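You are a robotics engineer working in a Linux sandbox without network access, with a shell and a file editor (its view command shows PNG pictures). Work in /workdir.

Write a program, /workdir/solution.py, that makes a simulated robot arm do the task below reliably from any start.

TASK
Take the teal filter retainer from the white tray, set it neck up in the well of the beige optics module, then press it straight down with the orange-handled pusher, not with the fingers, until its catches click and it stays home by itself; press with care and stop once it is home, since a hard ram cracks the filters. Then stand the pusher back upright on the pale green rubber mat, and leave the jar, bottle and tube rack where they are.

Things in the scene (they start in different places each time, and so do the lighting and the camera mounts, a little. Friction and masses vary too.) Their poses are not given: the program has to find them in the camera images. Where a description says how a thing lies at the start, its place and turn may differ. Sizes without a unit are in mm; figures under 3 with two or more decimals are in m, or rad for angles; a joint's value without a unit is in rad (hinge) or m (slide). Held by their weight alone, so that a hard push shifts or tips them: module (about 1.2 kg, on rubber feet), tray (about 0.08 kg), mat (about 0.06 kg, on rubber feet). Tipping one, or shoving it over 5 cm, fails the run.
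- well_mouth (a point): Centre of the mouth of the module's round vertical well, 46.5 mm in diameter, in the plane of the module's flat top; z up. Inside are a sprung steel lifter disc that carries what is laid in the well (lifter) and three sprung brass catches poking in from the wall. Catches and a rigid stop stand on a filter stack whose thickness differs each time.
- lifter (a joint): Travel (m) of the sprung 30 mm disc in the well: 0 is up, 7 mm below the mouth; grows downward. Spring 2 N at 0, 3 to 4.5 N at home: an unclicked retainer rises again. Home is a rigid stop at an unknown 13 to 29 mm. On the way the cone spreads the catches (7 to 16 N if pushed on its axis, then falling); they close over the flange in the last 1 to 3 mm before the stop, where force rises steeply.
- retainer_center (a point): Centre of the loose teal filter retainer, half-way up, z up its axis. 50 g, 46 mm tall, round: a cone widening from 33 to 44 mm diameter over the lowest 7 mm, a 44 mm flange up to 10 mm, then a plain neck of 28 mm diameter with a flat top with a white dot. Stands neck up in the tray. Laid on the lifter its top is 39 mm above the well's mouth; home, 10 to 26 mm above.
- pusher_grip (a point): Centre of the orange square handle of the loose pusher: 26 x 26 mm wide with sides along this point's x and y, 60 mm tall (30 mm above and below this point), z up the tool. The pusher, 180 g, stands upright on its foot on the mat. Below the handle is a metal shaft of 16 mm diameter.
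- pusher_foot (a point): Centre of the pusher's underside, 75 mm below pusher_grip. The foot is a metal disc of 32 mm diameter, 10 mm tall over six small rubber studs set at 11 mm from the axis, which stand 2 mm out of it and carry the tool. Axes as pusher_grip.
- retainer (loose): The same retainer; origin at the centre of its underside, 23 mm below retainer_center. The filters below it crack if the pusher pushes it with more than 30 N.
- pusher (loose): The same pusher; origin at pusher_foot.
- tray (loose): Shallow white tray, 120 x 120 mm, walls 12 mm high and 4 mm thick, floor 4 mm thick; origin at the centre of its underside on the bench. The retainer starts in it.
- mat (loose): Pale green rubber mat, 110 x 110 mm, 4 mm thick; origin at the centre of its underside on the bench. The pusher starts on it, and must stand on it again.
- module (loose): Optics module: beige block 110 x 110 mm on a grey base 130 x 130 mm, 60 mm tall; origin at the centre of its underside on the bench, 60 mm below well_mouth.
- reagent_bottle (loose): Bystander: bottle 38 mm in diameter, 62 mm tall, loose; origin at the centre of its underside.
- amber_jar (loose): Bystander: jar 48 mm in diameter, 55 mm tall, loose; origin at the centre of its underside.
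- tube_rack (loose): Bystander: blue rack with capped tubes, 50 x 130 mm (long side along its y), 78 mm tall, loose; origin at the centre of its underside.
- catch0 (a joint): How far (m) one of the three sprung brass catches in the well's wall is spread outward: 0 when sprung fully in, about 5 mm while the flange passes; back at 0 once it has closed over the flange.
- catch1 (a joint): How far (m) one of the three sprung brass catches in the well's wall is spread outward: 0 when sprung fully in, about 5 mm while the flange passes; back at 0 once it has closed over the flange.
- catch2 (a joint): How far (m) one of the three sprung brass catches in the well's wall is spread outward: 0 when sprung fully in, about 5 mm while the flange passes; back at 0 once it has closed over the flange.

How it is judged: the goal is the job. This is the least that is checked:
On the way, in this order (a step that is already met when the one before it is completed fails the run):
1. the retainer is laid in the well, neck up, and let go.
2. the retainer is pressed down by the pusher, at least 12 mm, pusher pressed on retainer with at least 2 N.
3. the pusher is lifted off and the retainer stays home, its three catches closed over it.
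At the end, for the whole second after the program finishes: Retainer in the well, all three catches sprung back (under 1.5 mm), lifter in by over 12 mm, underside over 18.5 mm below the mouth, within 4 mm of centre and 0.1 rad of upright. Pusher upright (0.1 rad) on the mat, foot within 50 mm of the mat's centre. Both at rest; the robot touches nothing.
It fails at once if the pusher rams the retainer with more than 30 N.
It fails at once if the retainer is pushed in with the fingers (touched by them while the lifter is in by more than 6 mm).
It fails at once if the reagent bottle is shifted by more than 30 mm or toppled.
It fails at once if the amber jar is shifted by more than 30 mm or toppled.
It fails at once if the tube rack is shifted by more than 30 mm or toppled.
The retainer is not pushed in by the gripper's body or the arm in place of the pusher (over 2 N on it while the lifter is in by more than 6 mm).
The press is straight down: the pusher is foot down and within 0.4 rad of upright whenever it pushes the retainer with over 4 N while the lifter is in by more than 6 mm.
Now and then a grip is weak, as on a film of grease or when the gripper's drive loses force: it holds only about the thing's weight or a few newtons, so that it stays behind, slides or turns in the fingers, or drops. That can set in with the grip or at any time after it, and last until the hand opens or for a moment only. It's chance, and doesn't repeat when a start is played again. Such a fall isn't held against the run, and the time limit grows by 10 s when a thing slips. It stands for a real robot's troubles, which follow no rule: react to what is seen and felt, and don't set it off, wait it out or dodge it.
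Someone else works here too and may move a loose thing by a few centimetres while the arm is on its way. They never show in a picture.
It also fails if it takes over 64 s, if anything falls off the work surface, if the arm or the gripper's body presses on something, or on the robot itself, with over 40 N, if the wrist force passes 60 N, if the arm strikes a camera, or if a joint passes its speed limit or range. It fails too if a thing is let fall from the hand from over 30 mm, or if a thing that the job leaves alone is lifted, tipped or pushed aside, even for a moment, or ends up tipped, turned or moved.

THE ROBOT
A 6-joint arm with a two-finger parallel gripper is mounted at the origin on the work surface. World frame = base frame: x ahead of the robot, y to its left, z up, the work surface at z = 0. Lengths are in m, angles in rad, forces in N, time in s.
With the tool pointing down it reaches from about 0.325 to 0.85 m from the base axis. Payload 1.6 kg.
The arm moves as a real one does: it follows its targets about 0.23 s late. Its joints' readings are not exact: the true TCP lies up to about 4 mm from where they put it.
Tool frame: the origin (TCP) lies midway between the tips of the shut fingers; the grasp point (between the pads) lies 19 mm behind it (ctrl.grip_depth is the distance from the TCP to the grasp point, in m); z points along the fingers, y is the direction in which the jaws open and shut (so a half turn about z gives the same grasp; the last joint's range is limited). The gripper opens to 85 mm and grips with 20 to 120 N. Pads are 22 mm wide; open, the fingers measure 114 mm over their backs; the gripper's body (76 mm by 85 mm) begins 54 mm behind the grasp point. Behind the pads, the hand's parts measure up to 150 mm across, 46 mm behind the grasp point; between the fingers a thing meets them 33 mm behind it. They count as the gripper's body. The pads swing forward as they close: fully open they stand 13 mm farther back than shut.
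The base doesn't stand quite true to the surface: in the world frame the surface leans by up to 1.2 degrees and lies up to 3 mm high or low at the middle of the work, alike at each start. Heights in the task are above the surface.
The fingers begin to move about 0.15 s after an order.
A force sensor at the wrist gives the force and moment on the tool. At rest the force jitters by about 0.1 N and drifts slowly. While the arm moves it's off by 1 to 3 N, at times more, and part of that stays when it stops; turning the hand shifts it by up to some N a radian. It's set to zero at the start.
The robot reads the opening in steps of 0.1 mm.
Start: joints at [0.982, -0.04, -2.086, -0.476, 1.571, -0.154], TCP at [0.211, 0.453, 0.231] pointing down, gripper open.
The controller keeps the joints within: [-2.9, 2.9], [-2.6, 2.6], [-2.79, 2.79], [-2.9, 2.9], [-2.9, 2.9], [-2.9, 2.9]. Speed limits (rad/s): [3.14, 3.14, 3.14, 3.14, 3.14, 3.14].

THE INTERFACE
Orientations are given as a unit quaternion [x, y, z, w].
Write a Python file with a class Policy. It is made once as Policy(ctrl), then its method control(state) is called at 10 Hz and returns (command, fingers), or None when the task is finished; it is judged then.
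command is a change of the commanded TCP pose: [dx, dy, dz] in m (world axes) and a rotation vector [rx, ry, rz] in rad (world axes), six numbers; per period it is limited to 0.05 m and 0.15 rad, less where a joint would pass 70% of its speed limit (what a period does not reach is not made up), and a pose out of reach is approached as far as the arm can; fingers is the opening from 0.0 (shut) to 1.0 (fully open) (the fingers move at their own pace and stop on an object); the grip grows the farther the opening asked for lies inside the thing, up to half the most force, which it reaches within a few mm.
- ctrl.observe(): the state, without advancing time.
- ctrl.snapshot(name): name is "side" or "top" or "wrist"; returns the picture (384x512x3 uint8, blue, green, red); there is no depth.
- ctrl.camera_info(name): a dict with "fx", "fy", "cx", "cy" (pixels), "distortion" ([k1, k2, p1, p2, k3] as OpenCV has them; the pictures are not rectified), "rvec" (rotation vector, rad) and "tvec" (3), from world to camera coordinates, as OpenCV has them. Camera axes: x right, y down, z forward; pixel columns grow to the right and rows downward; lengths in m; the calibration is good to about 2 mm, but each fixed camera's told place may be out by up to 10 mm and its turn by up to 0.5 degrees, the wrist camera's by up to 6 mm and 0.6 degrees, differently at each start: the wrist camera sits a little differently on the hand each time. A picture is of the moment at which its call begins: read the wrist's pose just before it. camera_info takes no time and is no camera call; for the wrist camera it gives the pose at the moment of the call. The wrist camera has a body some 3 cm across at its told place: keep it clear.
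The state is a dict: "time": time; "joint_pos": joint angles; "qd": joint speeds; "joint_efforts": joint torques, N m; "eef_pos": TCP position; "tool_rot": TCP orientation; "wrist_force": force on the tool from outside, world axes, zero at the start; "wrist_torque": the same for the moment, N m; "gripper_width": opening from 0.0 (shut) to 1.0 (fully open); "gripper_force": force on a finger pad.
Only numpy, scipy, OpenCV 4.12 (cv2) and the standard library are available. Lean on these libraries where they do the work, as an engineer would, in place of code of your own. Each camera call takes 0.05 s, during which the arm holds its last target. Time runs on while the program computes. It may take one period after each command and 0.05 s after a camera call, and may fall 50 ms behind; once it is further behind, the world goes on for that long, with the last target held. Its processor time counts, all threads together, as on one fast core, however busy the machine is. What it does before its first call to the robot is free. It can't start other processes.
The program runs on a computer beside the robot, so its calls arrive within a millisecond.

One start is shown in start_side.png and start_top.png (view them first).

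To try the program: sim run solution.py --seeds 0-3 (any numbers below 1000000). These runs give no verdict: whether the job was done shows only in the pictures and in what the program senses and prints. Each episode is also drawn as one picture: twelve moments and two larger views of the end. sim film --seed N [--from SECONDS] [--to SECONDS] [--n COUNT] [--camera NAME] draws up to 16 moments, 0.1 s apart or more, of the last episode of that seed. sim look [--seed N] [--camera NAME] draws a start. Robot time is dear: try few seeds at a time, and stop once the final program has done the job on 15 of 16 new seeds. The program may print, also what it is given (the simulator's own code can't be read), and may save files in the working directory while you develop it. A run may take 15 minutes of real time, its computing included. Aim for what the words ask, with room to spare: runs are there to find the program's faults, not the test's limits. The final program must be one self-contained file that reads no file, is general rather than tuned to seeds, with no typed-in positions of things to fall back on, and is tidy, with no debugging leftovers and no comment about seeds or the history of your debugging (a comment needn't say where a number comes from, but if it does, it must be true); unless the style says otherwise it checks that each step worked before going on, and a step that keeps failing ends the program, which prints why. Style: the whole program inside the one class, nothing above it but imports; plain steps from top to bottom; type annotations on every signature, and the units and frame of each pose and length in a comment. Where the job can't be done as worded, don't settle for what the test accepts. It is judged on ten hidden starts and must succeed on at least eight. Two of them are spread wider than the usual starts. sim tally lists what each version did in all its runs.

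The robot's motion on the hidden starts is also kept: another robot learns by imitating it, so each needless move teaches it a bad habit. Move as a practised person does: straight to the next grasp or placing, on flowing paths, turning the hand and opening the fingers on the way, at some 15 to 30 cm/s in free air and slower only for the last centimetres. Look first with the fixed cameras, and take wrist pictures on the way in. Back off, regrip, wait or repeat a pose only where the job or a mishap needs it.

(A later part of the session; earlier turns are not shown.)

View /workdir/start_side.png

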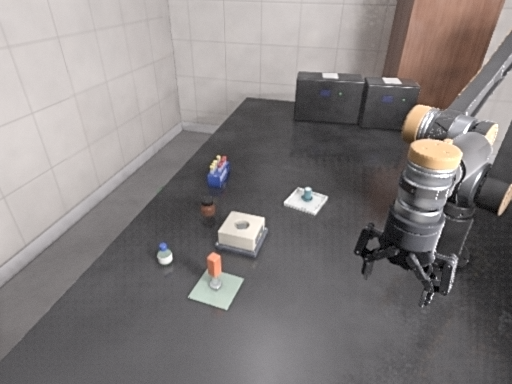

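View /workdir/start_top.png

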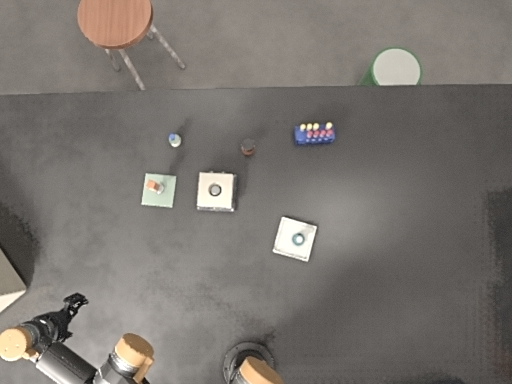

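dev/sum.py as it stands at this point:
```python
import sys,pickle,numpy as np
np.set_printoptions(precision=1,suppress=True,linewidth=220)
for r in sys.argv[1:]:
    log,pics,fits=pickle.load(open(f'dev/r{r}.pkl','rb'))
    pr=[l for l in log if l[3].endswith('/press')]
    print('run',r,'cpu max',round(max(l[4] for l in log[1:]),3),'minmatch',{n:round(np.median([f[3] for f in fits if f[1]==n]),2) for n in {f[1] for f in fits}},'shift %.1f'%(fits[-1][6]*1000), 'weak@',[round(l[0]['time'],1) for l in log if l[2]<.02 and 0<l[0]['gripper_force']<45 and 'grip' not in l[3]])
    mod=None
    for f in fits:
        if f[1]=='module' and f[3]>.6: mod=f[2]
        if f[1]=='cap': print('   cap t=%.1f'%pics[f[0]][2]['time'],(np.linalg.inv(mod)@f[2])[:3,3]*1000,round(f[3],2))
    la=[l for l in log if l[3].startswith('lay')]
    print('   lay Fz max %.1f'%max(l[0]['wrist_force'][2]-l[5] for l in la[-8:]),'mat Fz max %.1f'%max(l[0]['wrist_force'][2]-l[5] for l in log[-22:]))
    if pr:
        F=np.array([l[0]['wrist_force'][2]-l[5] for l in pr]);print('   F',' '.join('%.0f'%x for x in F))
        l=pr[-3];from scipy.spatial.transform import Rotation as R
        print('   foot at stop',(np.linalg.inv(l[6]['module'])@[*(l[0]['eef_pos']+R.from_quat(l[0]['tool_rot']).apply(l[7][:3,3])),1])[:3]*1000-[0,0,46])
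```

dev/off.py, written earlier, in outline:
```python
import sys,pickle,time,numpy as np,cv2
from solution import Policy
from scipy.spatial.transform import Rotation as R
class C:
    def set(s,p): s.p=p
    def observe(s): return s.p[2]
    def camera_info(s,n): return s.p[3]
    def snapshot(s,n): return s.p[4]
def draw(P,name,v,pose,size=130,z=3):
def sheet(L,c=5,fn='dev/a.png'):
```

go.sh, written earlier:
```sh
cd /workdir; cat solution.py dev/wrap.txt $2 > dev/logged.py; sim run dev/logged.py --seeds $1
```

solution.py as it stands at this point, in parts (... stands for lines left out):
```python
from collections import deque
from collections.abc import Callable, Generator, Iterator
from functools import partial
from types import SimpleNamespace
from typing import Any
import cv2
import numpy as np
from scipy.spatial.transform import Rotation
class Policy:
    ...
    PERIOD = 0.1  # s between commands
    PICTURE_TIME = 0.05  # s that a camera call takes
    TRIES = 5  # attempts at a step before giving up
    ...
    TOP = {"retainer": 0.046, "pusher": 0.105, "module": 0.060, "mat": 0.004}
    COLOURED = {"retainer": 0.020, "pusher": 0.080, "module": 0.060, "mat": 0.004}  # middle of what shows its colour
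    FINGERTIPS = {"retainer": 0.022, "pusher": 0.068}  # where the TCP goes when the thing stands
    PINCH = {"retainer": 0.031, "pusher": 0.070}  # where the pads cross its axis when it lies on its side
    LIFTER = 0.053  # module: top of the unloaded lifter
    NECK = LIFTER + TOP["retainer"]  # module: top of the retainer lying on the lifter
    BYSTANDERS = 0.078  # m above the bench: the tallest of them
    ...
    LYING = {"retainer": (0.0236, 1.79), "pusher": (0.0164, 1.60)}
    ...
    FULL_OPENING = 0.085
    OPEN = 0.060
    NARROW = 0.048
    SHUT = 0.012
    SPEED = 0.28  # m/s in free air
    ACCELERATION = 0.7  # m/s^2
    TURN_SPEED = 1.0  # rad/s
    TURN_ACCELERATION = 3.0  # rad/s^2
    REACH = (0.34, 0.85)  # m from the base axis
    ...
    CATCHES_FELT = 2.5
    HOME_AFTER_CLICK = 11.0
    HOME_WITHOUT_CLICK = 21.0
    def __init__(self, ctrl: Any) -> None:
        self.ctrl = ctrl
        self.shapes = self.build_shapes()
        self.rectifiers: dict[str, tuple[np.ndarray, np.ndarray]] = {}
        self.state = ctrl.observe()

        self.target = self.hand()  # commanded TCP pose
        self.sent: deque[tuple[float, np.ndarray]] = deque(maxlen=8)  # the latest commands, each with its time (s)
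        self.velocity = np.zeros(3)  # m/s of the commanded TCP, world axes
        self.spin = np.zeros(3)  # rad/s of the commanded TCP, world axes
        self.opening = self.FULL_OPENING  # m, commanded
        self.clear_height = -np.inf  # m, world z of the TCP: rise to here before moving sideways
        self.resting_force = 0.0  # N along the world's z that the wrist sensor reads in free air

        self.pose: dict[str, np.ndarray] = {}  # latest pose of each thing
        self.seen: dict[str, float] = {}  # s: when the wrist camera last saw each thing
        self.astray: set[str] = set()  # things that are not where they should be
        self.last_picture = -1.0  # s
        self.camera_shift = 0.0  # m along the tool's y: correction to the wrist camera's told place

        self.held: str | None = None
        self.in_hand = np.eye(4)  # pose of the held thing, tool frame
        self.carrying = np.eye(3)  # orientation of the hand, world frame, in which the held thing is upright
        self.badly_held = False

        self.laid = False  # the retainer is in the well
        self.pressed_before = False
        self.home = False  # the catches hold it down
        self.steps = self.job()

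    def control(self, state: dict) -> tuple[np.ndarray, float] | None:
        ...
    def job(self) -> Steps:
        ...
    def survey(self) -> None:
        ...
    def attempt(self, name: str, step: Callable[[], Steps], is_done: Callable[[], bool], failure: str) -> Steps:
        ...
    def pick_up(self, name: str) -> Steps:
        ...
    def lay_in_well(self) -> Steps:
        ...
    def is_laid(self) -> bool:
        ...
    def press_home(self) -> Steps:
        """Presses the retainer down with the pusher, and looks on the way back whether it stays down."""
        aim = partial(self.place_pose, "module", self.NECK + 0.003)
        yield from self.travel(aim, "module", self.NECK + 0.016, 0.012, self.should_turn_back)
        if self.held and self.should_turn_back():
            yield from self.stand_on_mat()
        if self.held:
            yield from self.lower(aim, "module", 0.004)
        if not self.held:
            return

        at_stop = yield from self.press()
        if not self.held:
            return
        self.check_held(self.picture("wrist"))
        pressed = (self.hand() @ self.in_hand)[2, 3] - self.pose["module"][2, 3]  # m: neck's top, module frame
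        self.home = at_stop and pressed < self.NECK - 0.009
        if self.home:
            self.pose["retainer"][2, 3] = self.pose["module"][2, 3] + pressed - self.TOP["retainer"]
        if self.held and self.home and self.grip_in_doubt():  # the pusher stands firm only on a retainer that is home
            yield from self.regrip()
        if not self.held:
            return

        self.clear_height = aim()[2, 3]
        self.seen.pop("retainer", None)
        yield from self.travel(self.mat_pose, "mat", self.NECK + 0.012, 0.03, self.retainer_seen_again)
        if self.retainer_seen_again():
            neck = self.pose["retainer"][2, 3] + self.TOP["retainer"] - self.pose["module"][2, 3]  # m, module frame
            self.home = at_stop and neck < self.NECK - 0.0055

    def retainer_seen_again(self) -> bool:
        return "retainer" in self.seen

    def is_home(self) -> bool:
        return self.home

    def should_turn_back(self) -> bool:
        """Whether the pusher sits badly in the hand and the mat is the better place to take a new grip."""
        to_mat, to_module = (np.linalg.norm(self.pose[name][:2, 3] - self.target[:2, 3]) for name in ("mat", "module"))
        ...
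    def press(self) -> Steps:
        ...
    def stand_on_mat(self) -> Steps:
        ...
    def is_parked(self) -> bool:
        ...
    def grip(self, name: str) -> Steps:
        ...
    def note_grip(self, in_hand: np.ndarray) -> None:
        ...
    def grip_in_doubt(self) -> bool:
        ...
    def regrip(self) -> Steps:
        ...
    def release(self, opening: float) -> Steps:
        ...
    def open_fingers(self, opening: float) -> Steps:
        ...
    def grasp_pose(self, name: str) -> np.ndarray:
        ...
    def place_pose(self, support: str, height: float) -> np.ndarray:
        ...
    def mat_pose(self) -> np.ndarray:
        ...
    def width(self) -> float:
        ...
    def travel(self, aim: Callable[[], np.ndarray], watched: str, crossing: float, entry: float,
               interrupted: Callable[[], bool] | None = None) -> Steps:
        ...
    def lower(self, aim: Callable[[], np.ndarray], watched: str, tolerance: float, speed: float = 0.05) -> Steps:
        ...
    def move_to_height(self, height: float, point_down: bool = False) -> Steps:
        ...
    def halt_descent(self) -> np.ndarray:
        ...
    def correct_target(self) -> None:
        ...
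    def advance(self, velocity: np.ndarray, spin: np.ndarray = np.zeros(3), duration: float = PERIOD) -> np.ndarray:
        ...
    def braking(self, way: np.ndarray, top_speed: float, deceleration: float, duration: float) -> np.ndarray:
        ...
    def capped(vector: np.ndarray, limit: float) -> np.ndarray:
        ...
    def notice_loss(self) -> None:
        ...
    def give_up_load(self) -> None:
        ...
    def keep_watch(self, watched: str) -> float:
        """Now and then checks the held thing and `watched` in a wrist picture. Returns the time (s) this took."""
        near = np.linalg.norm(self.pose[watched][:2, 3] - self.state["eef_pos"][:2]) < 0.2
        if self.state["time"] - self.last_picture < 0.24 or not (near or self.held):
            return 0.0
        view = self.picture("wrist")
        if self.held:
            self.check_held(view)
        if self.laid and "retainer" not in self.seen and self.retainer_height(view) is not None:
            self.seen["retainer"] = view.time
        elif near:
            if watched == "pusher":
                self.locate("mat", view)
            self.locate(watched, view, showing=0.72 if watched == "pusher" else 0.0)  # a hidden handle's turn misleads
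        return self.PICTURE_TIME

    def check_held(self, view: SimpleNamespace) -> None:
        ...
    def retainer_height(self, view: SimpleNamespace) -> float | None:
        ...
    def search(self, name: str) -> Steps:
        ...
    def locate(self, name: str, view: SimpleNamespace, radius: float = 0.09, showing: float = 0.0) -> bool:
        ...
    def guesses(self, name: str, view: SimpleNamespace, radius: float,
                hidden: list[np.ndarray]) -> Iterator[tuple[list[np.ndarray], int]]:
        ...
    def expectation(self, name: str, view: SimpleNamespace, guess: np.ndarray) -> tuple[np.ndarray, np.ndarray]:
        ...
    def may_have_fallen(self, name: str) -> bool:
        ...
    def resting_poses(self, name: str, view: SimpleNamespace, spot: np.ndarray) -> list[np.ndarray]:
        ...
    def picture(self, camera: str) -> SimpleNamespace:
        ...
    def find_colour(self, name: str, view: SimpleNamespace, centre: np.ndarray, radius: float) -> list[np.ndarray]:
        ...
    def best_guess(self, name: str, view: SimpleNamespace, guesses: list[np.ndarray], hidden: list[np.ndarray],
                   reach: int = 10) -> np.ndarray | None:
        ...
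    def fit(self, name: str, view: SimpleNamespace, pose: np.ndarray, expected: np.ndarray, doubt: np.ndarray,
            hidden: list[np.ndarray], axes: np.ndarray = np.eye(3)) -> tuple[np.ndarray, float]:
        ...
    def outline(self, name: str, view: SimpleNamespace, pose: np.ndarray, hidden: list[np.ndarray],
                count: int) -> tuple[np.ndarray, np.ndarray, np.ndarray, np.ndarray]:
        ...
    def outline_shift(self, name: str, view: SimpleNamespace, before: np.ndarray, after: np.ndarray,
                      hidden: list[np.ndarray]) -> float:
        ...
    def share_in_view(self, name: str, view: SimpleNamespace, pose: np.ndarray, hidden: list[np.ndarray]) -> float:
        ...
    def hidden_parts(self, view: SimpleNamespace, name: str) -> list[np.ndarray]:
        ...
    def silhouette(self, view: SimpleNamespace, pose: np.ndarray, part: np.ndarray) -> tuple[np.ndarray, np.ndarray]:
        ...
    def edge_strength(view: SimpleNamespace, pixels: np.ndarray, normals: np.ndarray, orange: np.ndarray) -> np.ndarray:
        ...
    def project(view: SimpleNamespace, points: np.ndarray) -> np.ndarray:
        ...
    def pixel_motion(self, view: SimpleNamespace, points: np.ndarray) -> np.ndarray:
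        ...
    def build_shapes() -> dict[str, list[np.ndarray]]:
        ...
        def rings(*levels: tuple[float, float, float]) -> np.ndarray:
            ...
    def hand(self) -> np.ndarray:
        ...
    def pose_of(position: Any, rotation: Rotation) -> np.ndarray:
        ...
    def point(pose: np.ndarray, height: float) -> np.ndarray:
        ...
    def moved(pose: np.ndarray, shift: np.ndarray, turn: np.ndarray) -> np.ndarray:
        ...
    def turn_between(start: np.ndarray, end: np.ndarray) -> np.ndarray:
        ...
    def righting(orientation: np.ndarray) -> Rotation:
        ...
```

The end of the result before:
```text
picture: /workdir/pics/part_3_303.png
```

```bash
cd /workdir && bash dev/go.sh 303; python3 dev/sum.py 26; python3 dev/an.py 26 l 13 27
```

View /workdir/pics/part_3_303.png

```text
seed 303: ran (21.27 s, 0.33 s of it while the program computed)
  peaks (forces smoothed over 0.04 s; joint_speed as a share of its limit): {'wrist_N': 17.67, 'joint_speed': 0.42}
  printed:
    /workdir/dev/r26.pkl
    Done: the retainer is home and the pusher stands on the mat.
     | 0.0 pick_up/travel lower grip | 4.9 lay_in_well/travel lower open_fingers | 8.4 pick_up/travel lower grip | 11.2 press_home/travel lower press travel | 17.1 stand_on_mat/travel lower open_fingers move_to_height | 19.9 -
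seed 303 drawn, picture: /workdir/pics/film_53_303.png
1 run
run 26 cpu max 0.261 minmatch {'pusher': np.float64(0.89), 'retainer': np.float64(0.84), 'cap': np.float64(0.83), 'module': np.float64(0.83), 'mat': np.float64(0.89)} shift -2.3 weak@ []
   cap t=8.4 [ 0.8  1.  48.5] 0.9
   cap t=17.1 [-0.6  0.7 33.9] 0.76
   lay Fz max 0.5 mat Fz max 7.6
   F -0 -0 0 0 -1 -1 -0 -0 -1 -0 -0 0 4 8 7 7 7 7 8 4 1 -1 -1 -0 -0 -0 1 5 9 13 17 18
   foot at stop [ 0.6 -1.1 29.8]
13.03 ess_home/lower [483.7  54.6 174.6] [ 0.5 -2.9 -7. ] [-10.1   0.1  -1.3] 25.3 60
13.18 ess_home/press [484.1  51.8 171.2] [ 0.2 -0.1 -5.1] [-9.7  0.9 -0.5] 25.3 60
13.28 ess_home/press [484.2  51.8 169.9] [ 0.1 -0.1 -5.2] [-9.7  0.8 -0.2] 25.3 60
13.38 ess_home/press [484.1  52.8 168.4] [ 0.1 -1.2 -5.2] [-9.5  0.8  0.1] 25.3 60
13.47 ess_home/press [484.1  53.4 166.9] [ 0.2 -1.7 -5.2] [-9.4  0.8  0.3] 25.3 60
13.57 ess_home/press [484.1  53.1 165.4] [ 0.2 -1.4 -5.2] [-9.4  0.7 -0.8] 25.3 60
13.68 ess_home/press [484.1  53.2 163.9] [ 0.2 -1.5 -5.2] [-9.5  0.8 -0.8] 25.3 60
13.78 ess_home/press [484.1  53.1 162.4] [ 0.2 -1.4 -5.2] [-9.8  0.8 -0.5] 25.3 60
13.88 ess_home/press [484.1  52.8 160.9] [ 0.2 -1.2 -5.2] [-9.9  0.8 -0.3] 25.3 60
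13.97 ess_home/press [484.1  52.7 159.4] [ 0.2 -1.  -5.2] [-9.9  1.  -0.5] 25.3 60
14.07 ess_home/press [484.1  52.6 157.9] [ 0.2 -0.9 -5.3] [-10.2   1.3  -0.3] 25.3 60
14.18 ess_home/press [484.1  52.5 156.4] [ 0.1 -0.8 -5.3] [-9.7  1.5 -0.1] 25.3 60
14.28 ess_home/press [484.2  52.1 155. ] [ 0.1 -0.4 -5.4] [-10.    0.3   0.2] 25.3 60
14.38 ess_home/press [484.5  51.9 153.9] [-0.2 -0.2 -4.9] [-11.3   1.    4.4] 25.3 60
14.47 ess_home/press [485.   51.7 153.1] [-0.7 -0.  -4.9] [-11.1   0.9   7.7] 25.3 61
14.57 ess_home/press [485.   51.7 151.9] [-0.7 -0.  -4.4] [-10.9   0.3   6.9] 25.3 61
14.68 ess_home/press [484.8  51.3 150.7] [-0.5  0.4 -3.8] [-10.1   0.    6.9] 25.3 61
14.78 ess_home/press [484.7  50.9 149.6] [-0.5  0.8 -3.5] [-10.7   0.7   6.7] 25.3 61
14.88 ess_home/press [484.7  51.7 149. ] [-0.5 -0.1 -3.5] [-10.6   0.4   6.8] 25.3 61
14.97 ess_home/press [484.8  52.2 148.3] [-0.6 -0.5 -3.6] [-10.2   0.5   7.6] 25.3 61
15.07 ess_home/press [484.5  52.8 147.3] [-0.2 -1.1 -3.2] [-9.3  4.   4. ] 25.3 60
15.18 ess_home/press [483.6  52.4 145.5] [ 0.6 -0.8 -2.1] [-10.    0.7   0.7] 25.3 60
15.28 ess_home/press [483.2  52.4 144.3] [ 1.1 -0.7 -1.6] [-10.    0.7  -0.6] 25.3 60
15.38 ess_home/press [483.5  52.8 143.9] [ 0.7 -1.1 -2. ] [-9.5  0.9 -0.6] 25.3 60
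15.47 ess_home/press [483.8  52.6 143.5] [ 0.5 -0.9 -2.3] [-9.5  1.1 -0.3] 25.3 60
15.57 ess_home/press [483.9  52.5 143. ] [ 0.4 -0.8 -2.4] [-9.6  0.8 -0.5] 25.3 60
15.68 ess_home/press [484.   52.4 142.4] [ 0.3 -0.8 -2.6] [-9.8  0.6 -0.3] 25.3 60
15.78 ess_home/press [484.2  52.4 142. ] [ 0.1 -0.7 -2.8] [-10.2   1.1   0.9] 25.3 60
15.88 ess_home/press [484.5  52.4 141.7] [-0.3 -0.7 -3.3] [-10.9   1.    5.1] 25.3 61
15.97 ess_home/press [484.9  52.3 141.6] [-0.7 -0.6 -3.8] [-13.1   0.9   9.2] 25.3 61
16.07 ess_home/press [485.3  52.3 141.4] [-1.1 -0.6 -3.3] [-14.5   0.8  13.5] 25.3 62
16.18 ess_home/press [485.7  52.2 141.3] [-1.3 -0.5 -1.9] [-16.6   0.8  16.7] 25.3 62
16.27 ess_home/press [485.8  52.2 141.3] [-1.2 -0.4 -0.6] [-16.9   0.9  17.6] 25.3 62
16.38 ss_home/travel [485.8  52.2 141.3] [-1.2 -0.4 11. ] [-17.2   0.6  16.9] 25.3 62
16.52 ss_home/travel [485.2  52.3 141.4] [-0.6 -0.5 26.6] [-12.8   1.4  11.7] 25.3 62
16.62 ss_home/travel [482.7  52.3 142.9] [-2.4 21.5 41.2] [-10.3   0.8  -2.7] 25.3 60
16.77 ss_home/travel [482.9  52.4 156.1] [-6.6 42.2 30.2] [-9.3  0.6 -1.1] 25.3 60
16.88 ss_home/travel [481.7  58.8 166.7] [-13.5  77.   11.2] [-10.2   0.4  -0.6] 25.3 60
17.02 ss_home/travel [478.3  80.8 178.2] [-15.4  82.5  -0.3] [-9.7  0.6  1. ] 25.3 60
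17.12 _on_mat/travel [474.4 102.9 179.2] [-16.9  87.9  -2.4] [-10.1   0.7  -0.3] 25.3 60
17.27 _on_mat/travel [466.4 141.7 177.6] [-14.2  76.5  -0.8] [-9.9  0.9  0.2] 25.3 60
17.38 _on_mat/travel [462.2 163.9 176.7] [-17.9  95.6   0.1] [-9.4  0.2 -0.1] 25.3 60
17.52 _on_mat/travel [455.2 198.9 176. ] [-15.5  83.4  -3. ] [-10.9   2.1  -0.7] 25.3 60
17.62 _on_mat/travel [451.5 222.9 175.8] [-16.8  82.1 -19.6] [-9.4  0.2 -1.4] 25.3 60
17.77 _on_mat/travel [443.4 261.4 173.3] [-10.3  50.4 -34.2] [-9.3  1.8  0.8] 25.3 60
17.88 _on_mat/travel [439.4 281.2 166.5] [ -5.6  28.3 -54.4] [-9.9  1.4  0.2] 25.3 60
18.02 _on_mat/travel [435.3 301.6 149.6] [ -1.5   8.  -54.7] [-9.9  2.1  0.5] 25.3 60
18.12 _on_mat/travel [435.1 307.4 134.7] [ -1.1   1.1 -58.5] [-9.5  1.7 -0.2] 25.3 60
18.27 _on_mat/travel [434.1 309.7 109.5] [ -0.1  -1.2 -40.5] [-9.5  0.8 -0.2] 25.3 60
18.38 d_on_mat/lower [434.2 310.   95. ] [ -0.1  -1.6 -28.1] [-9.7  1.5 -1. ] 25.3 60
18.52 d_on_mat/lower [434.  309.1  78.3] [  0.1  -0.8 -11.4] [-9.1  1.2 -0.4] 25.3 60
18.62 d_on_mat/lower [434.4 308.2  72.6] [-0.4  0.2 -5.7] [-9.   0.7 -0.3] 25.3 60
18.73 d_on_mat/lower [434.1 308.5  69.6] [-0.1 -0.2 -2.7] [-9.7  1.2 -0.4] 25.3 60
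18.82 e/open_fingers [434.1 308.7  68.3] [-0.  -0.4 -1.4] [-11.1  -0.1   2.6] 25.3 60
18.93 e/open_fingers [434.2 308.8  68. ] [-0.1 -0.5 -1.2] [-12.9  -1.2   7.6] 25.3 61
19.02 e/open_fingers [433.6 309.6  67.7] [ 0.4 -1.3 -0.8] [-9.8  0.7  1.7] 31.2 0
19.12 move_to_height [433.2 309.9  67.2] [ 0.8 -1.5 10.2] [-9.8  1.   2. ] 45.9 0
19.23 move_to_height [433.3 309.6  67.1] [ 0.7 -1.3 30.3] [-9.6  1.1  2.1] 59.4 0
19.32 move_to_height [432.4 308.3  69.4] [ 1.7  0.1 44.2] [-10.3   0.7   1.1] 60.0 0
19.43 move_to_height [432.6 307.9  79.8] [ 1.5  0.5 43. ] [-9.1  0.6  1.3] 60.0 0
19.52 move_to_height [433.  308.5  94. ] [ 1.1 -0.2 30.3] [-9.6  1.3  1.1] 60.0 0
19.62 move_to_height [433.3 308.7 106.8] [ 0.8 -0.4 17.5] [-9.2  0.5  0.4] 60.0 0
19.73 move_to_height [433.2 308.8 115.2] [ 0.9 -0.4  9.1] [-10.1   1.    1.6] 60.0 0
19.82 move_to_height [433.1 308.9 119.7] [ 1.  -0.6  4.6] [-9.7  1.1  1.7] 60.0 0
19.93 -              [433.1 308.9 121.9] [ 1.  -0.6  2.4] [-9.8  0.2  1.3] 60.0 0
```

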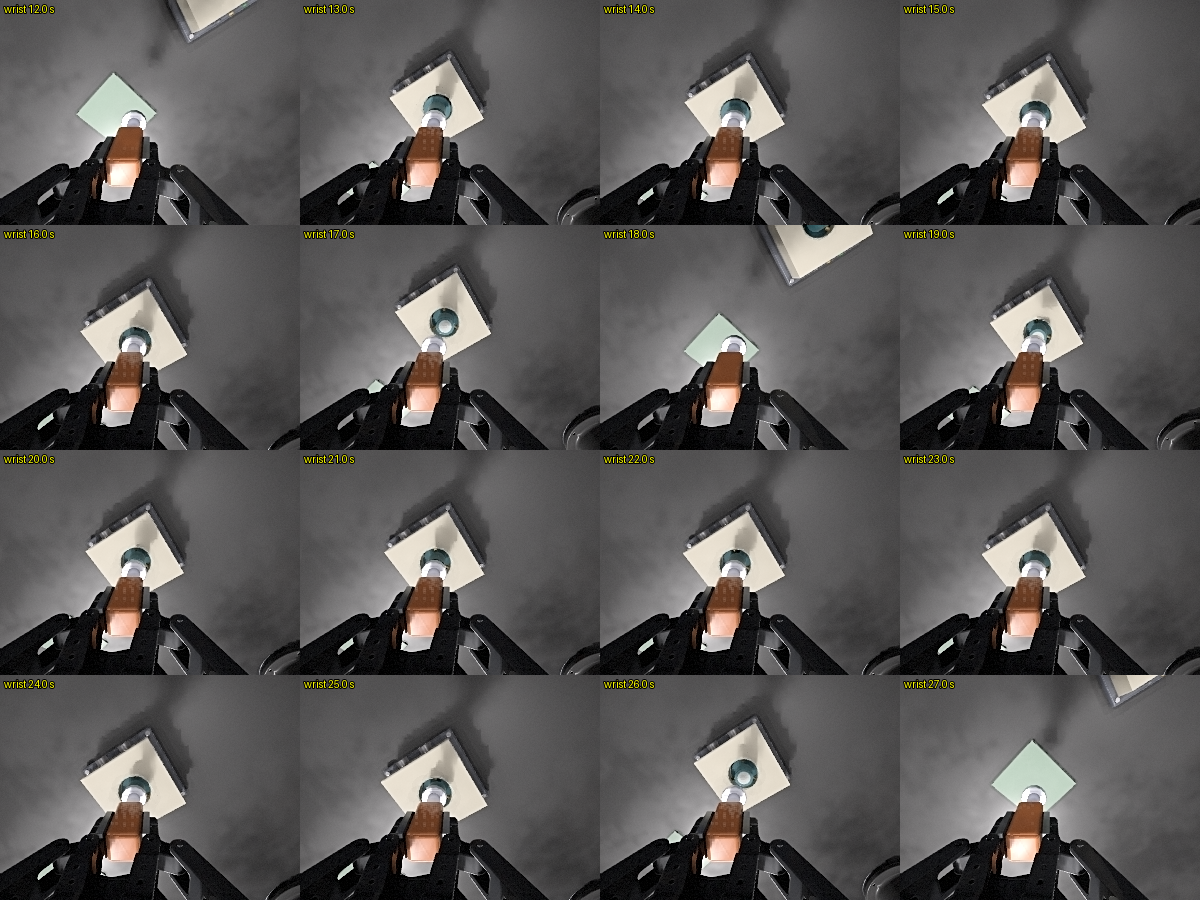

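```bash
cd /workdir && python3 dev/an.py 26 fi 16 17.4; sim film --seed 303 --from 16.6 --to 17.4 --n 9 --camera wrist; cat dev/sum.py
```

View /workdir/dev/a.png

```text
16.38 pusher   0.89 [486.8  52.6  71.6] [-1.1 -1.4 44.7] hand [485.8  52.2 141.3] INHAND [-0.1 -0.7 69.7] [-0.7  1.2]
16.62 pusher   0.83 [483.2  52.5  72.7] [-1.  -0.6 44.7] hand [482.7  52.3 142.9] INHAND [ 0.3 -0.7 70.2] [-1.   0.8]
16.62 module   0.98 [484.6  54.4  -3.2] [-0.4 -0.4 77.3] hand [482.7  52.3 142.9]
16.88 pusher   0.76 [481.9  59.3  97. ] [-0.4 -0.3 44.6] hand [481.7  58.8 166.7] INHAND [-0.4 -1.  69.6] [-0.3  0.7]
16.88 module   1.00 [484.9  55.2  -2.1] [-0.5 -0.6 77.3] hand [481.7  58.8 166.7]
17.12 pusher   0.75 [474.7 103.5 109.9] [-0.2 -0.6 44.6] hand [474.4 102.9 179.2] INHAND [-0.6 -0.9 69.3] [0.  0.8]
17.12 module   0.77 [483.8  54.5  -3.2] [-0.1 -0.1 77. ] hand [474.4 102.9 179.2]
17.12 cap      0.76 [482.9  54.   30.7] [-0.1 -0.1 77. ] hand [474.4 102.9 179.2]
17.38 pusher   0.89 [461.8 165.6 108.1] [ 1.  -0.8 44.7] hand [462.2 163.9 176.7] INHAND [-1.5 -1.1 68.6] [1. 1.]
17.38 mat      0.00 [433.  312.   -4.2] [ 0.6 -0.6  1.4] hand [462.2 163.9 176.7]
17.38 mat      0.00 [433.  312.   -4.2] [ 0.6 -0.6  1.4] hand [462.2 163.9 176.7]
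picture: /workdir/pics/part_4_303.png
import sys,pickle,numpy as np
np.set_printoptions(precision=1,suppress=True,linewidth=220)
for r in sys.argv[1:]:
    log,pics,fits=pickle.load(open(f'dev/r{r}.pkl','rb'))
    pr=[l for l in log if l[3].endswith('/press')]
    print('run',r,'cpu max',round(max(l[4] for l in log[1:]),3),'minmatch',{n:round(np.median([f[3] for f in fits if f[1]==n]),2) for n in {f[1] for f in fits}},'shift %.1f'%(fits[-1][6]*1000), 'weak@',[round(l[0]['time'],1) for l in log if l[2]<.02 and 0<l[0]['gripper_force']<45 and 'grip' not in l[3]])
    mod=None
    for f in fits:
        if f[1]=='module' and f[3]>.6: mod=f[2]
        if f[1]=='cap': print('   cap t=%.1f'%pics[f[0]][2]['time'],(np.linalg.inv(mod)@f[2])[:3,3]*1000,round(f[3],2))
    la=[l for l in log if l[3].startswith('lay')]
    print('   lay Fz max %.1f'%max(l[0]['wrist_force'][2]-l[5] for l in la[-8:]),'mat Fz max %.1f'%max(l[0]['wrist_force'][2]-l[5] for l in log[-22:]))
    if pr:
        F=np.array([l[0]['wrist_force'][2]-l[5] for l in pr]);print('   F',' '.join('%.0f'%x for x in F))
        l=pr[-3];from scipy.spatial.transform import Rotation as R
        print('   foot at stop',(np.linalg.inv(l[6]['module'])@[*(l[0]['eef_pos']+R.from_quat(l[0]['tool_rot']).apply(l[7][:3,3])),1])[:3]*1000-[0,0,46])
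```

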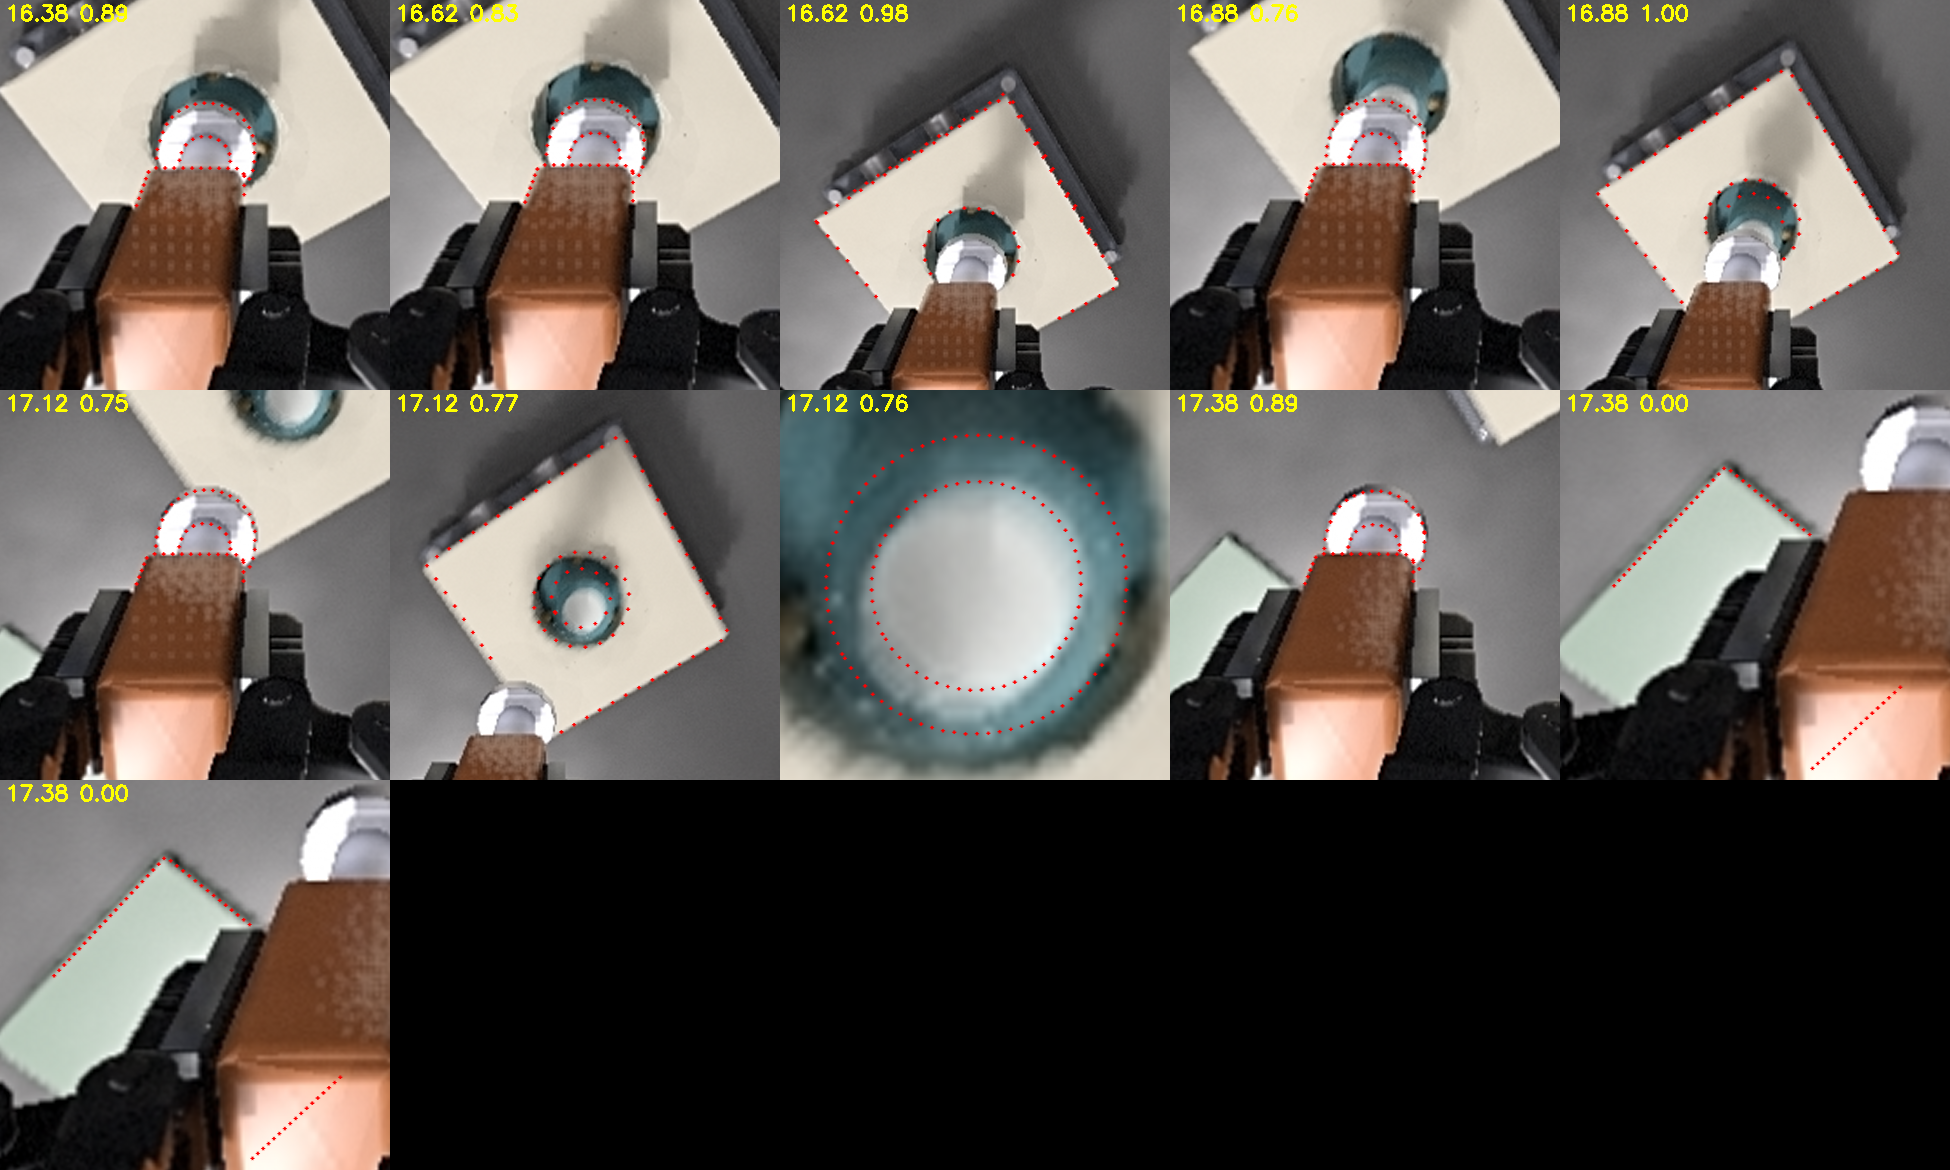

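```bash
cd /workdir && cat > dev/m12.py <<'E'
import sys;sys.path.insert(0,'dev')
from off import *
for r in [*range(0,12),*range(12,27)]:
    log,pics,fits=pickle.load(open(f'dev/r{r}.pkl','rb'));c=C();c.set(pics[0]);P=Policy(c);t=np.array([l[0]['time'] for l in log])
    pr=[i for i,l in enumerate(log) if l[3].endswith('/press')]
    if not pr: continue
    e=pr[-1];l=log[e-2]
    felt=(np.linalg.inv(l[6]['module'])@[*(l[0]['eef_pos']+R.from_quat(l[0]['tool_rot']).apply(l[7][:3,3])),1])[2]-.046
    p=np.array([l[0]['eef_pos'] for l in log]);V=np.linalg.norm(np.gradient(p,t,axis=0),axis=1)
    for k,pic in enumerate(pics[:105]):
        tt=pic[2]['time']
        if pic[1]!='wrist' or not t[e]<tt<t[e]+1.8: continue
        j=np.searchsorted(t,tt-.06);c.set(pic);P.camera_shift=fits[-1][6];P.held='pusher';P.in_hand=log[j][7];P.laid=True;P.seen={'module':0};P.pose={a:b.copy() for a,b in log[e][6].items()}
        P.pose['retainer']=P.moved(P.pose['module'],np.array([0,0,felt]),np.zeros(3));v=P.picture('wrist')
        h=P.retainer_height(v)
        if h is None: continue
        m=P.pose['module'];par=np.linalg.norm(P.pixel_motion(v,P.point(m,.09)[None])[0]@m[:3,2])/100
        print(r,f'dt {tt-t[e]:.2f} v {V[j]:.2f} par {par:.1f}px/cm felt {felt*1000:.1f} seen {h*1000:.1f} err {(h-felt)*1000:.1f}')
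E
python3 dev/m12.py
```

```text
0 dt 0.85 v 0.17 par 3.7px/cm felt 22.7 seen 27.3 err 4.6
0 dt 1.10 v 0.26 par 1.6px/cm felt 22.7 seen 30.9 err 8.2
0 dt 1.35 v 0.27 par 4.5px/cm felt 22.7 seen 34.5 err 11.8
1 dt 0.85 v 0.17 par 4.0px/cm felt 24.1 seen 27.4 err 3.3
1 dt 1.10 v 0.26 par 2.4px/cm felt 24.1 seen 28.3 err 4.2
1 dt 1.35 v 0.27 par 4.5px/cm felt 24.1 seen 30.0 err 5.9
2 dt 0.85 v 0.19 par 3.5px/cm felt 26.1 seen 27.9 err 1.9
2 dt 1.10 v 0.22 par 1.9px/cm felt 26.1 seen 28.3 err 2.3
2 dt 1.35 v 0.26 par 3.6px/cm felt 26.1 seen 29.1 err 3.1
3 dt 0.85 v 0.19 par 3.8px/cm felt 24.1 seen 27.1 err 3.0
3 dt 1.10 v 0.22 par 4.3px/cm felt 24.1 seen 28.2 err 4.1
3 dt 1.35 v 0.26 par 6.2px/cm felt 24.1 seen 27.5 err 3.4
3 dt 1.60 v 0.26 par 9.4px/cm felt 24.1 seen 28.8 err 4.6
5 dt 0.85 v 0.19 par 3.8px/cm felt 28.4 seen 31.4 err 3.0
5 dt 1.10 v 0.22 par 4.2px/cm felt 28.4 seen 30.0 err 1.6
5 dt 1.35 v 0.25 par 6.2px/cm felt 28.4 seen 29.9 err 1.5
5 dt 1.60 v 0.18 par 9.8px/cm felt 28.4 seen 30.9 err 2.5
7 dt 0.85 v 0.18 par 4.1px/cm felt 22.6 seen 26.3 err 3.7
7 dt 1.10 v 0.22 par 4.6px/cm felt 22.6 seen 27.2 err 4.6
7 dt 1.35 v 0.26 par 6.4px/cm felt 22.6 seen 28.0 err 5.4
7 dt 1.60 v 0.24 par 9.3px/cm felt 22.6 seen 27.8 err 5.2
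8 dt 0.85 v 0.25 par 4.4px/cm felt 32.7 seen 34.7 err 2.0
8 dt 1.10 v 0.23 par 6.5px/cm felt 32.7 seen 33.0 err 0.3
8 dt 1.35 v 0.27 par 10.1px/cm felt 32.7 seen 32.7 err 0.0
9 dt 0.85 v 0.19 par 3.8px/cm felt 28.3 seen 34.9 err 6.7
9 dt 1.10 v 0.22 par 4.4px/cm felt 28.3 seen 33.9 err 5.6
9 dt 1.35 v 0.25 par 6.2px/cm felt 28.3 seen 33.6 err 5.3
9 dt 1.60 v 0.18 par 9.8px/cm felt 28.3 seen 32.6 err 4.3
10 dt 0.85 v 0.24 par 5.3px/cm felt 31.4 seen 35.5 err 4.2
10 dt 1.10 v 0.22 par 7.6px/cm felt 31.4 seen 34.5 err 3.1
10 dt 1.35 v 0.27 par 10.0px/cm felt 31.4 seen 35.2 err 3.8
11 dt 0.85 v 0.24 par 2.8px/cm felt 34.1 seen 39.6 err 5.5
11 dt 1.10 v 0.23 par 3.3px/cm felt 34.1 seen 38.4 err 4.4
11 dt 1.35 v 0.26 par 7.0px/cm felt 34.1 seen 38.1 err 4.0
14 dt 0.85 v 0.18 par 4.1px/cm felt 22.3 seen 26.3 err 4.0
14 dt 1.10 v 0.22 par 4.6px/cm felt 22.3 seen 25.6 err 3.3
14 dt 1.35 v 0.26 par 6.4px/cm felt 22.3 seen 26.0 err 3.7
14 dt 1.60 v 0.24 par 9.3px/cm felt 22.3 seen 26.1 err 3.8
Traceback (most recent call last):
  File "/workdir/dev/m12.py", line 4, in <module>
    log,pics,fits=pickle.load(open(f'dev/r{r}.pkl','rb'));c=C();c.set(pics[0]);P=Policy(c);t=np.array([l[0]['time'] for l in log])
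                  ~~~~~~~~~~~^^^^^^^^^^^^^^^^^^^^^^^^^^^^
_pickle.UnpicklingError: pickle data was truncated
```

```bash
cd /workdir && python3 - <<'E'
s=open('solution.py').read()
def rep(a,b):
    global s
    assert s.count(a)==1,a
    s=s.replace(a,b)
a=s.index("        pressed = (self.hand() @ self.in_hand)");b=s.index("    def is_home")
s=s[:a]+'''        foot = (self.hand() @ self.in_hand)[2, 3] - self.pose["module"][2, 3]  # m, module frame
        pressed = foot - self.TOP["retainer"]  # m, module frame: the retainer's underside
        self.home = at_stop and pressed < self.LIFTER - 0.009
        if self.home:
            self.pose["retainer"][2, 3] = self.pose["module"][2, 3] + pressed
        if self.held and self.home and self.grip_in_doubt():  # the pusher stands firm only on a retainer that is home
            yield from self.regrip()
        if not self.held:
            return

        risen = min((pressed + self.LIFTER) / 2 + 0.0015, self.LIFTER - 0.0055)  # m, module frame: about half-way up
        self.clear_height = aim()[2, 3]
        heights = self.retainer_heights = []
        yield from self.travel(self.mat_pose, "mat", self.NECK + 0.012, 0.03, partial(self.has_seen_enough, risen))
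        self.retainer_heights = None
        if heights:
            self.home = at_stop and min(heights) < risen
        if not self.home:
            print("The retainer is not home yet.")

    def has_seen_enough(self, risen: float) -> bool:
        """Whether one picture shows the retainer below `risen` (m, module frame) or, as they blur, two above it."""
        return len(self.retainer_heights) > 1 or min(self.retainer_heights, default=risen) < risen

'''+s[b:]
rep('''        if self.laid and "retainer" not in self.seen and self.retainer_height(view) is not None:
            self.seen["retainer"] = view.time
''','''        if self.retainer_heights is not None and (height := self.retainer_height(view)) is not None:
            self.retainer_heights.append(height)
''')
rep('''        self.home = False  # the catches hold it down
''','''        self.home = False  # the catches hold it down
        self.retainer_heights: list[float] | None = None  # m, module frame: gathered on the way back from a press
''')
open('solution.py','w').write(s)
E
awk 'length>120{print FILENAME": "FNR": "length}' solution.py; sed -n 160,205p solution.py
cat > dev/inj3.txt <<'E'

_L = Policy
class Policy(_L):
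    def press(s):
        if getattr(s, 'cut', False): return (yield from _L.press(s))
        s.cut = True; s.pressed_before = True; n = 0
        while n < 4:
            n += s.state['wrist_force'][2] - s.resting_force > 2.5
            yield s.advance(np.array([0, 0, -0.007]))
        for v in (0.004, 0.01, 0.01): yield s.advance(np.array([0, 0, v]))
        return True
    def has_seen_enough(s, risen):
        r = _L.has_seen_enough(s, risen)
        if r: print('heights', s.retainer_heights, risen)
        return r
E
bash dev/go.sh 303 dev/inj3.txt; python3 dev/sum.py 27
```

```text
        return self.laid

    def press_home(self) -> Steps:
        """Presses the retainer down with the pusher, and looks on the way back whether it stays down."""
        aim = partial(self.place_pose, "module", self.NECK + 0.003)
        yield from self.travel(aim, "module", self.NECK + 0.016, 0.012, self.should_turn_back)
        if self.held and self.should_turn_back():
            yield from self.stand_on_mat()
        if self.held:
            yield from self.lower(aim, "module", 0.004)
        if not self.held:
            return

        at_stop = yield from self.press()
        if not self.held:
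            return
        self.check_held(self.picture("wrist"))
        foot = (self.hand() @ self.in_hand)[2, 3] - self.pose["module"][2, 3]  # m, module frame
        pressed = foot - self.TOP["retainer"]  # m, module frame: the retainer's underside
        self.home = at_stop and pressed < self.LIFTER - 0.009
        if self.home:
            self.pose["retainer"][2, 3] = self.pose["module"][2, 3] + pressed
        if self.held and self.home and self.grip_in_doubt():  # the pusher stands firm only on a retainer that is home
            yield from self.regrip()
        if not self.held:
            return

        risen = min((pressed + self.LIFTER) / 2 + 0.0015, self.LIFTER - 0.0055)  # m, module frame: about half-way up
        self.clear_height = aim()[2, 3]
        heights = self.retainer_heights = []
        yield from self.travel(self.mat_pose, "mat", self.NECK + 0.012, 0.03, partial(self.has_seen_enough, risen))
        self.retainer_heights = None
        if heights:
            self.home = at_stop and min(heights) < risen
        if not self.home:
            print("The retainer is not home yet.")

    def has_seen_enough(self, risen: float) -> bool:
        """Whether one picture shows the retainer below `risen` (m, module frame) or, as they blur, two above it."""
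        return len(self.retainer_heights) > 1 or min(self.retainer_heights, default=risen) < risen

    def is_home(self) -> bool:
        return self.home

    def should_turn_back(self) -> bool:
        """Whether the pusher sits badly in the hand and the mat is the better place to take a new grip."""
seed 303: ran (30.02 s, 0.07 s of it while the program computed)
  peaks (forces smoothed over 0.04 s; joint_speed as a share of its limit): {'wrist_N': 16.62, 'joint_speed': 0.41}
  printed:
    /workdir/dev/r27.pkl
    The retainer is not home yet.
    heights [0.0353446765145957] 0.04285931193382436
    Done: the retainer is home and the pusher stands on the mat.
     | 0.0 pick_up/travel lower grip | 4.8 lay_in_well/travel lower open_fingers | 8.2 pick_up/travel lower grip | 10.9 press_home/travel lower press travel lower press travel | 26.1 stand_on_mat/travel lower open_fingers move_to_height | 28.7 -
seed 303 drawn, picture: /workdir/pics/film_54_303.png
1 run
run 27 cpu max 0.157 minmatch {'retainer': np.float64(0.83), 'pusher': np.float64(0.8), 'module': np.float64(0.86), 'cap': np.float64(0.65), 'mat': np.float64(0.98)} shift -2.3 weak@ []
   cap t=8.2 [ 1.   0.7 48.5] 0.9
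   cap t=16.6 [ 0.   0.  54.2] 0.65
   cap t=16.9 [ 0.3  0.4 53.2] 0.65
   cap t=25.8 [-1.2  0.5 52. ] 0.48
   cap t=26.1 [-0.5  0.9 35.3] 0.68
   lay Fz max 0.8 mat Fz max 7.3
   F -1 -1 -1 -0 -1 -0 -0 -0 -1 -1 -1 -1 -1 -1 -1 -0 -1 0 -0 -0 0 0 2 4 5 7 8 7 7 6 -0 -0 -0 -0 -0 -0 -0 -0 -0 -0 -0 -0 0 0 0 -0 0 0 0 0 0 0 -0 -0 0 1 1 0 1 2 3 4 6 7 8 7 7 7 9 9 11 3 0 -0 -0 -0 -0 -0 1 4 8 13 16 17
   foot at stop [ 0.6 -1.  29.8]
```

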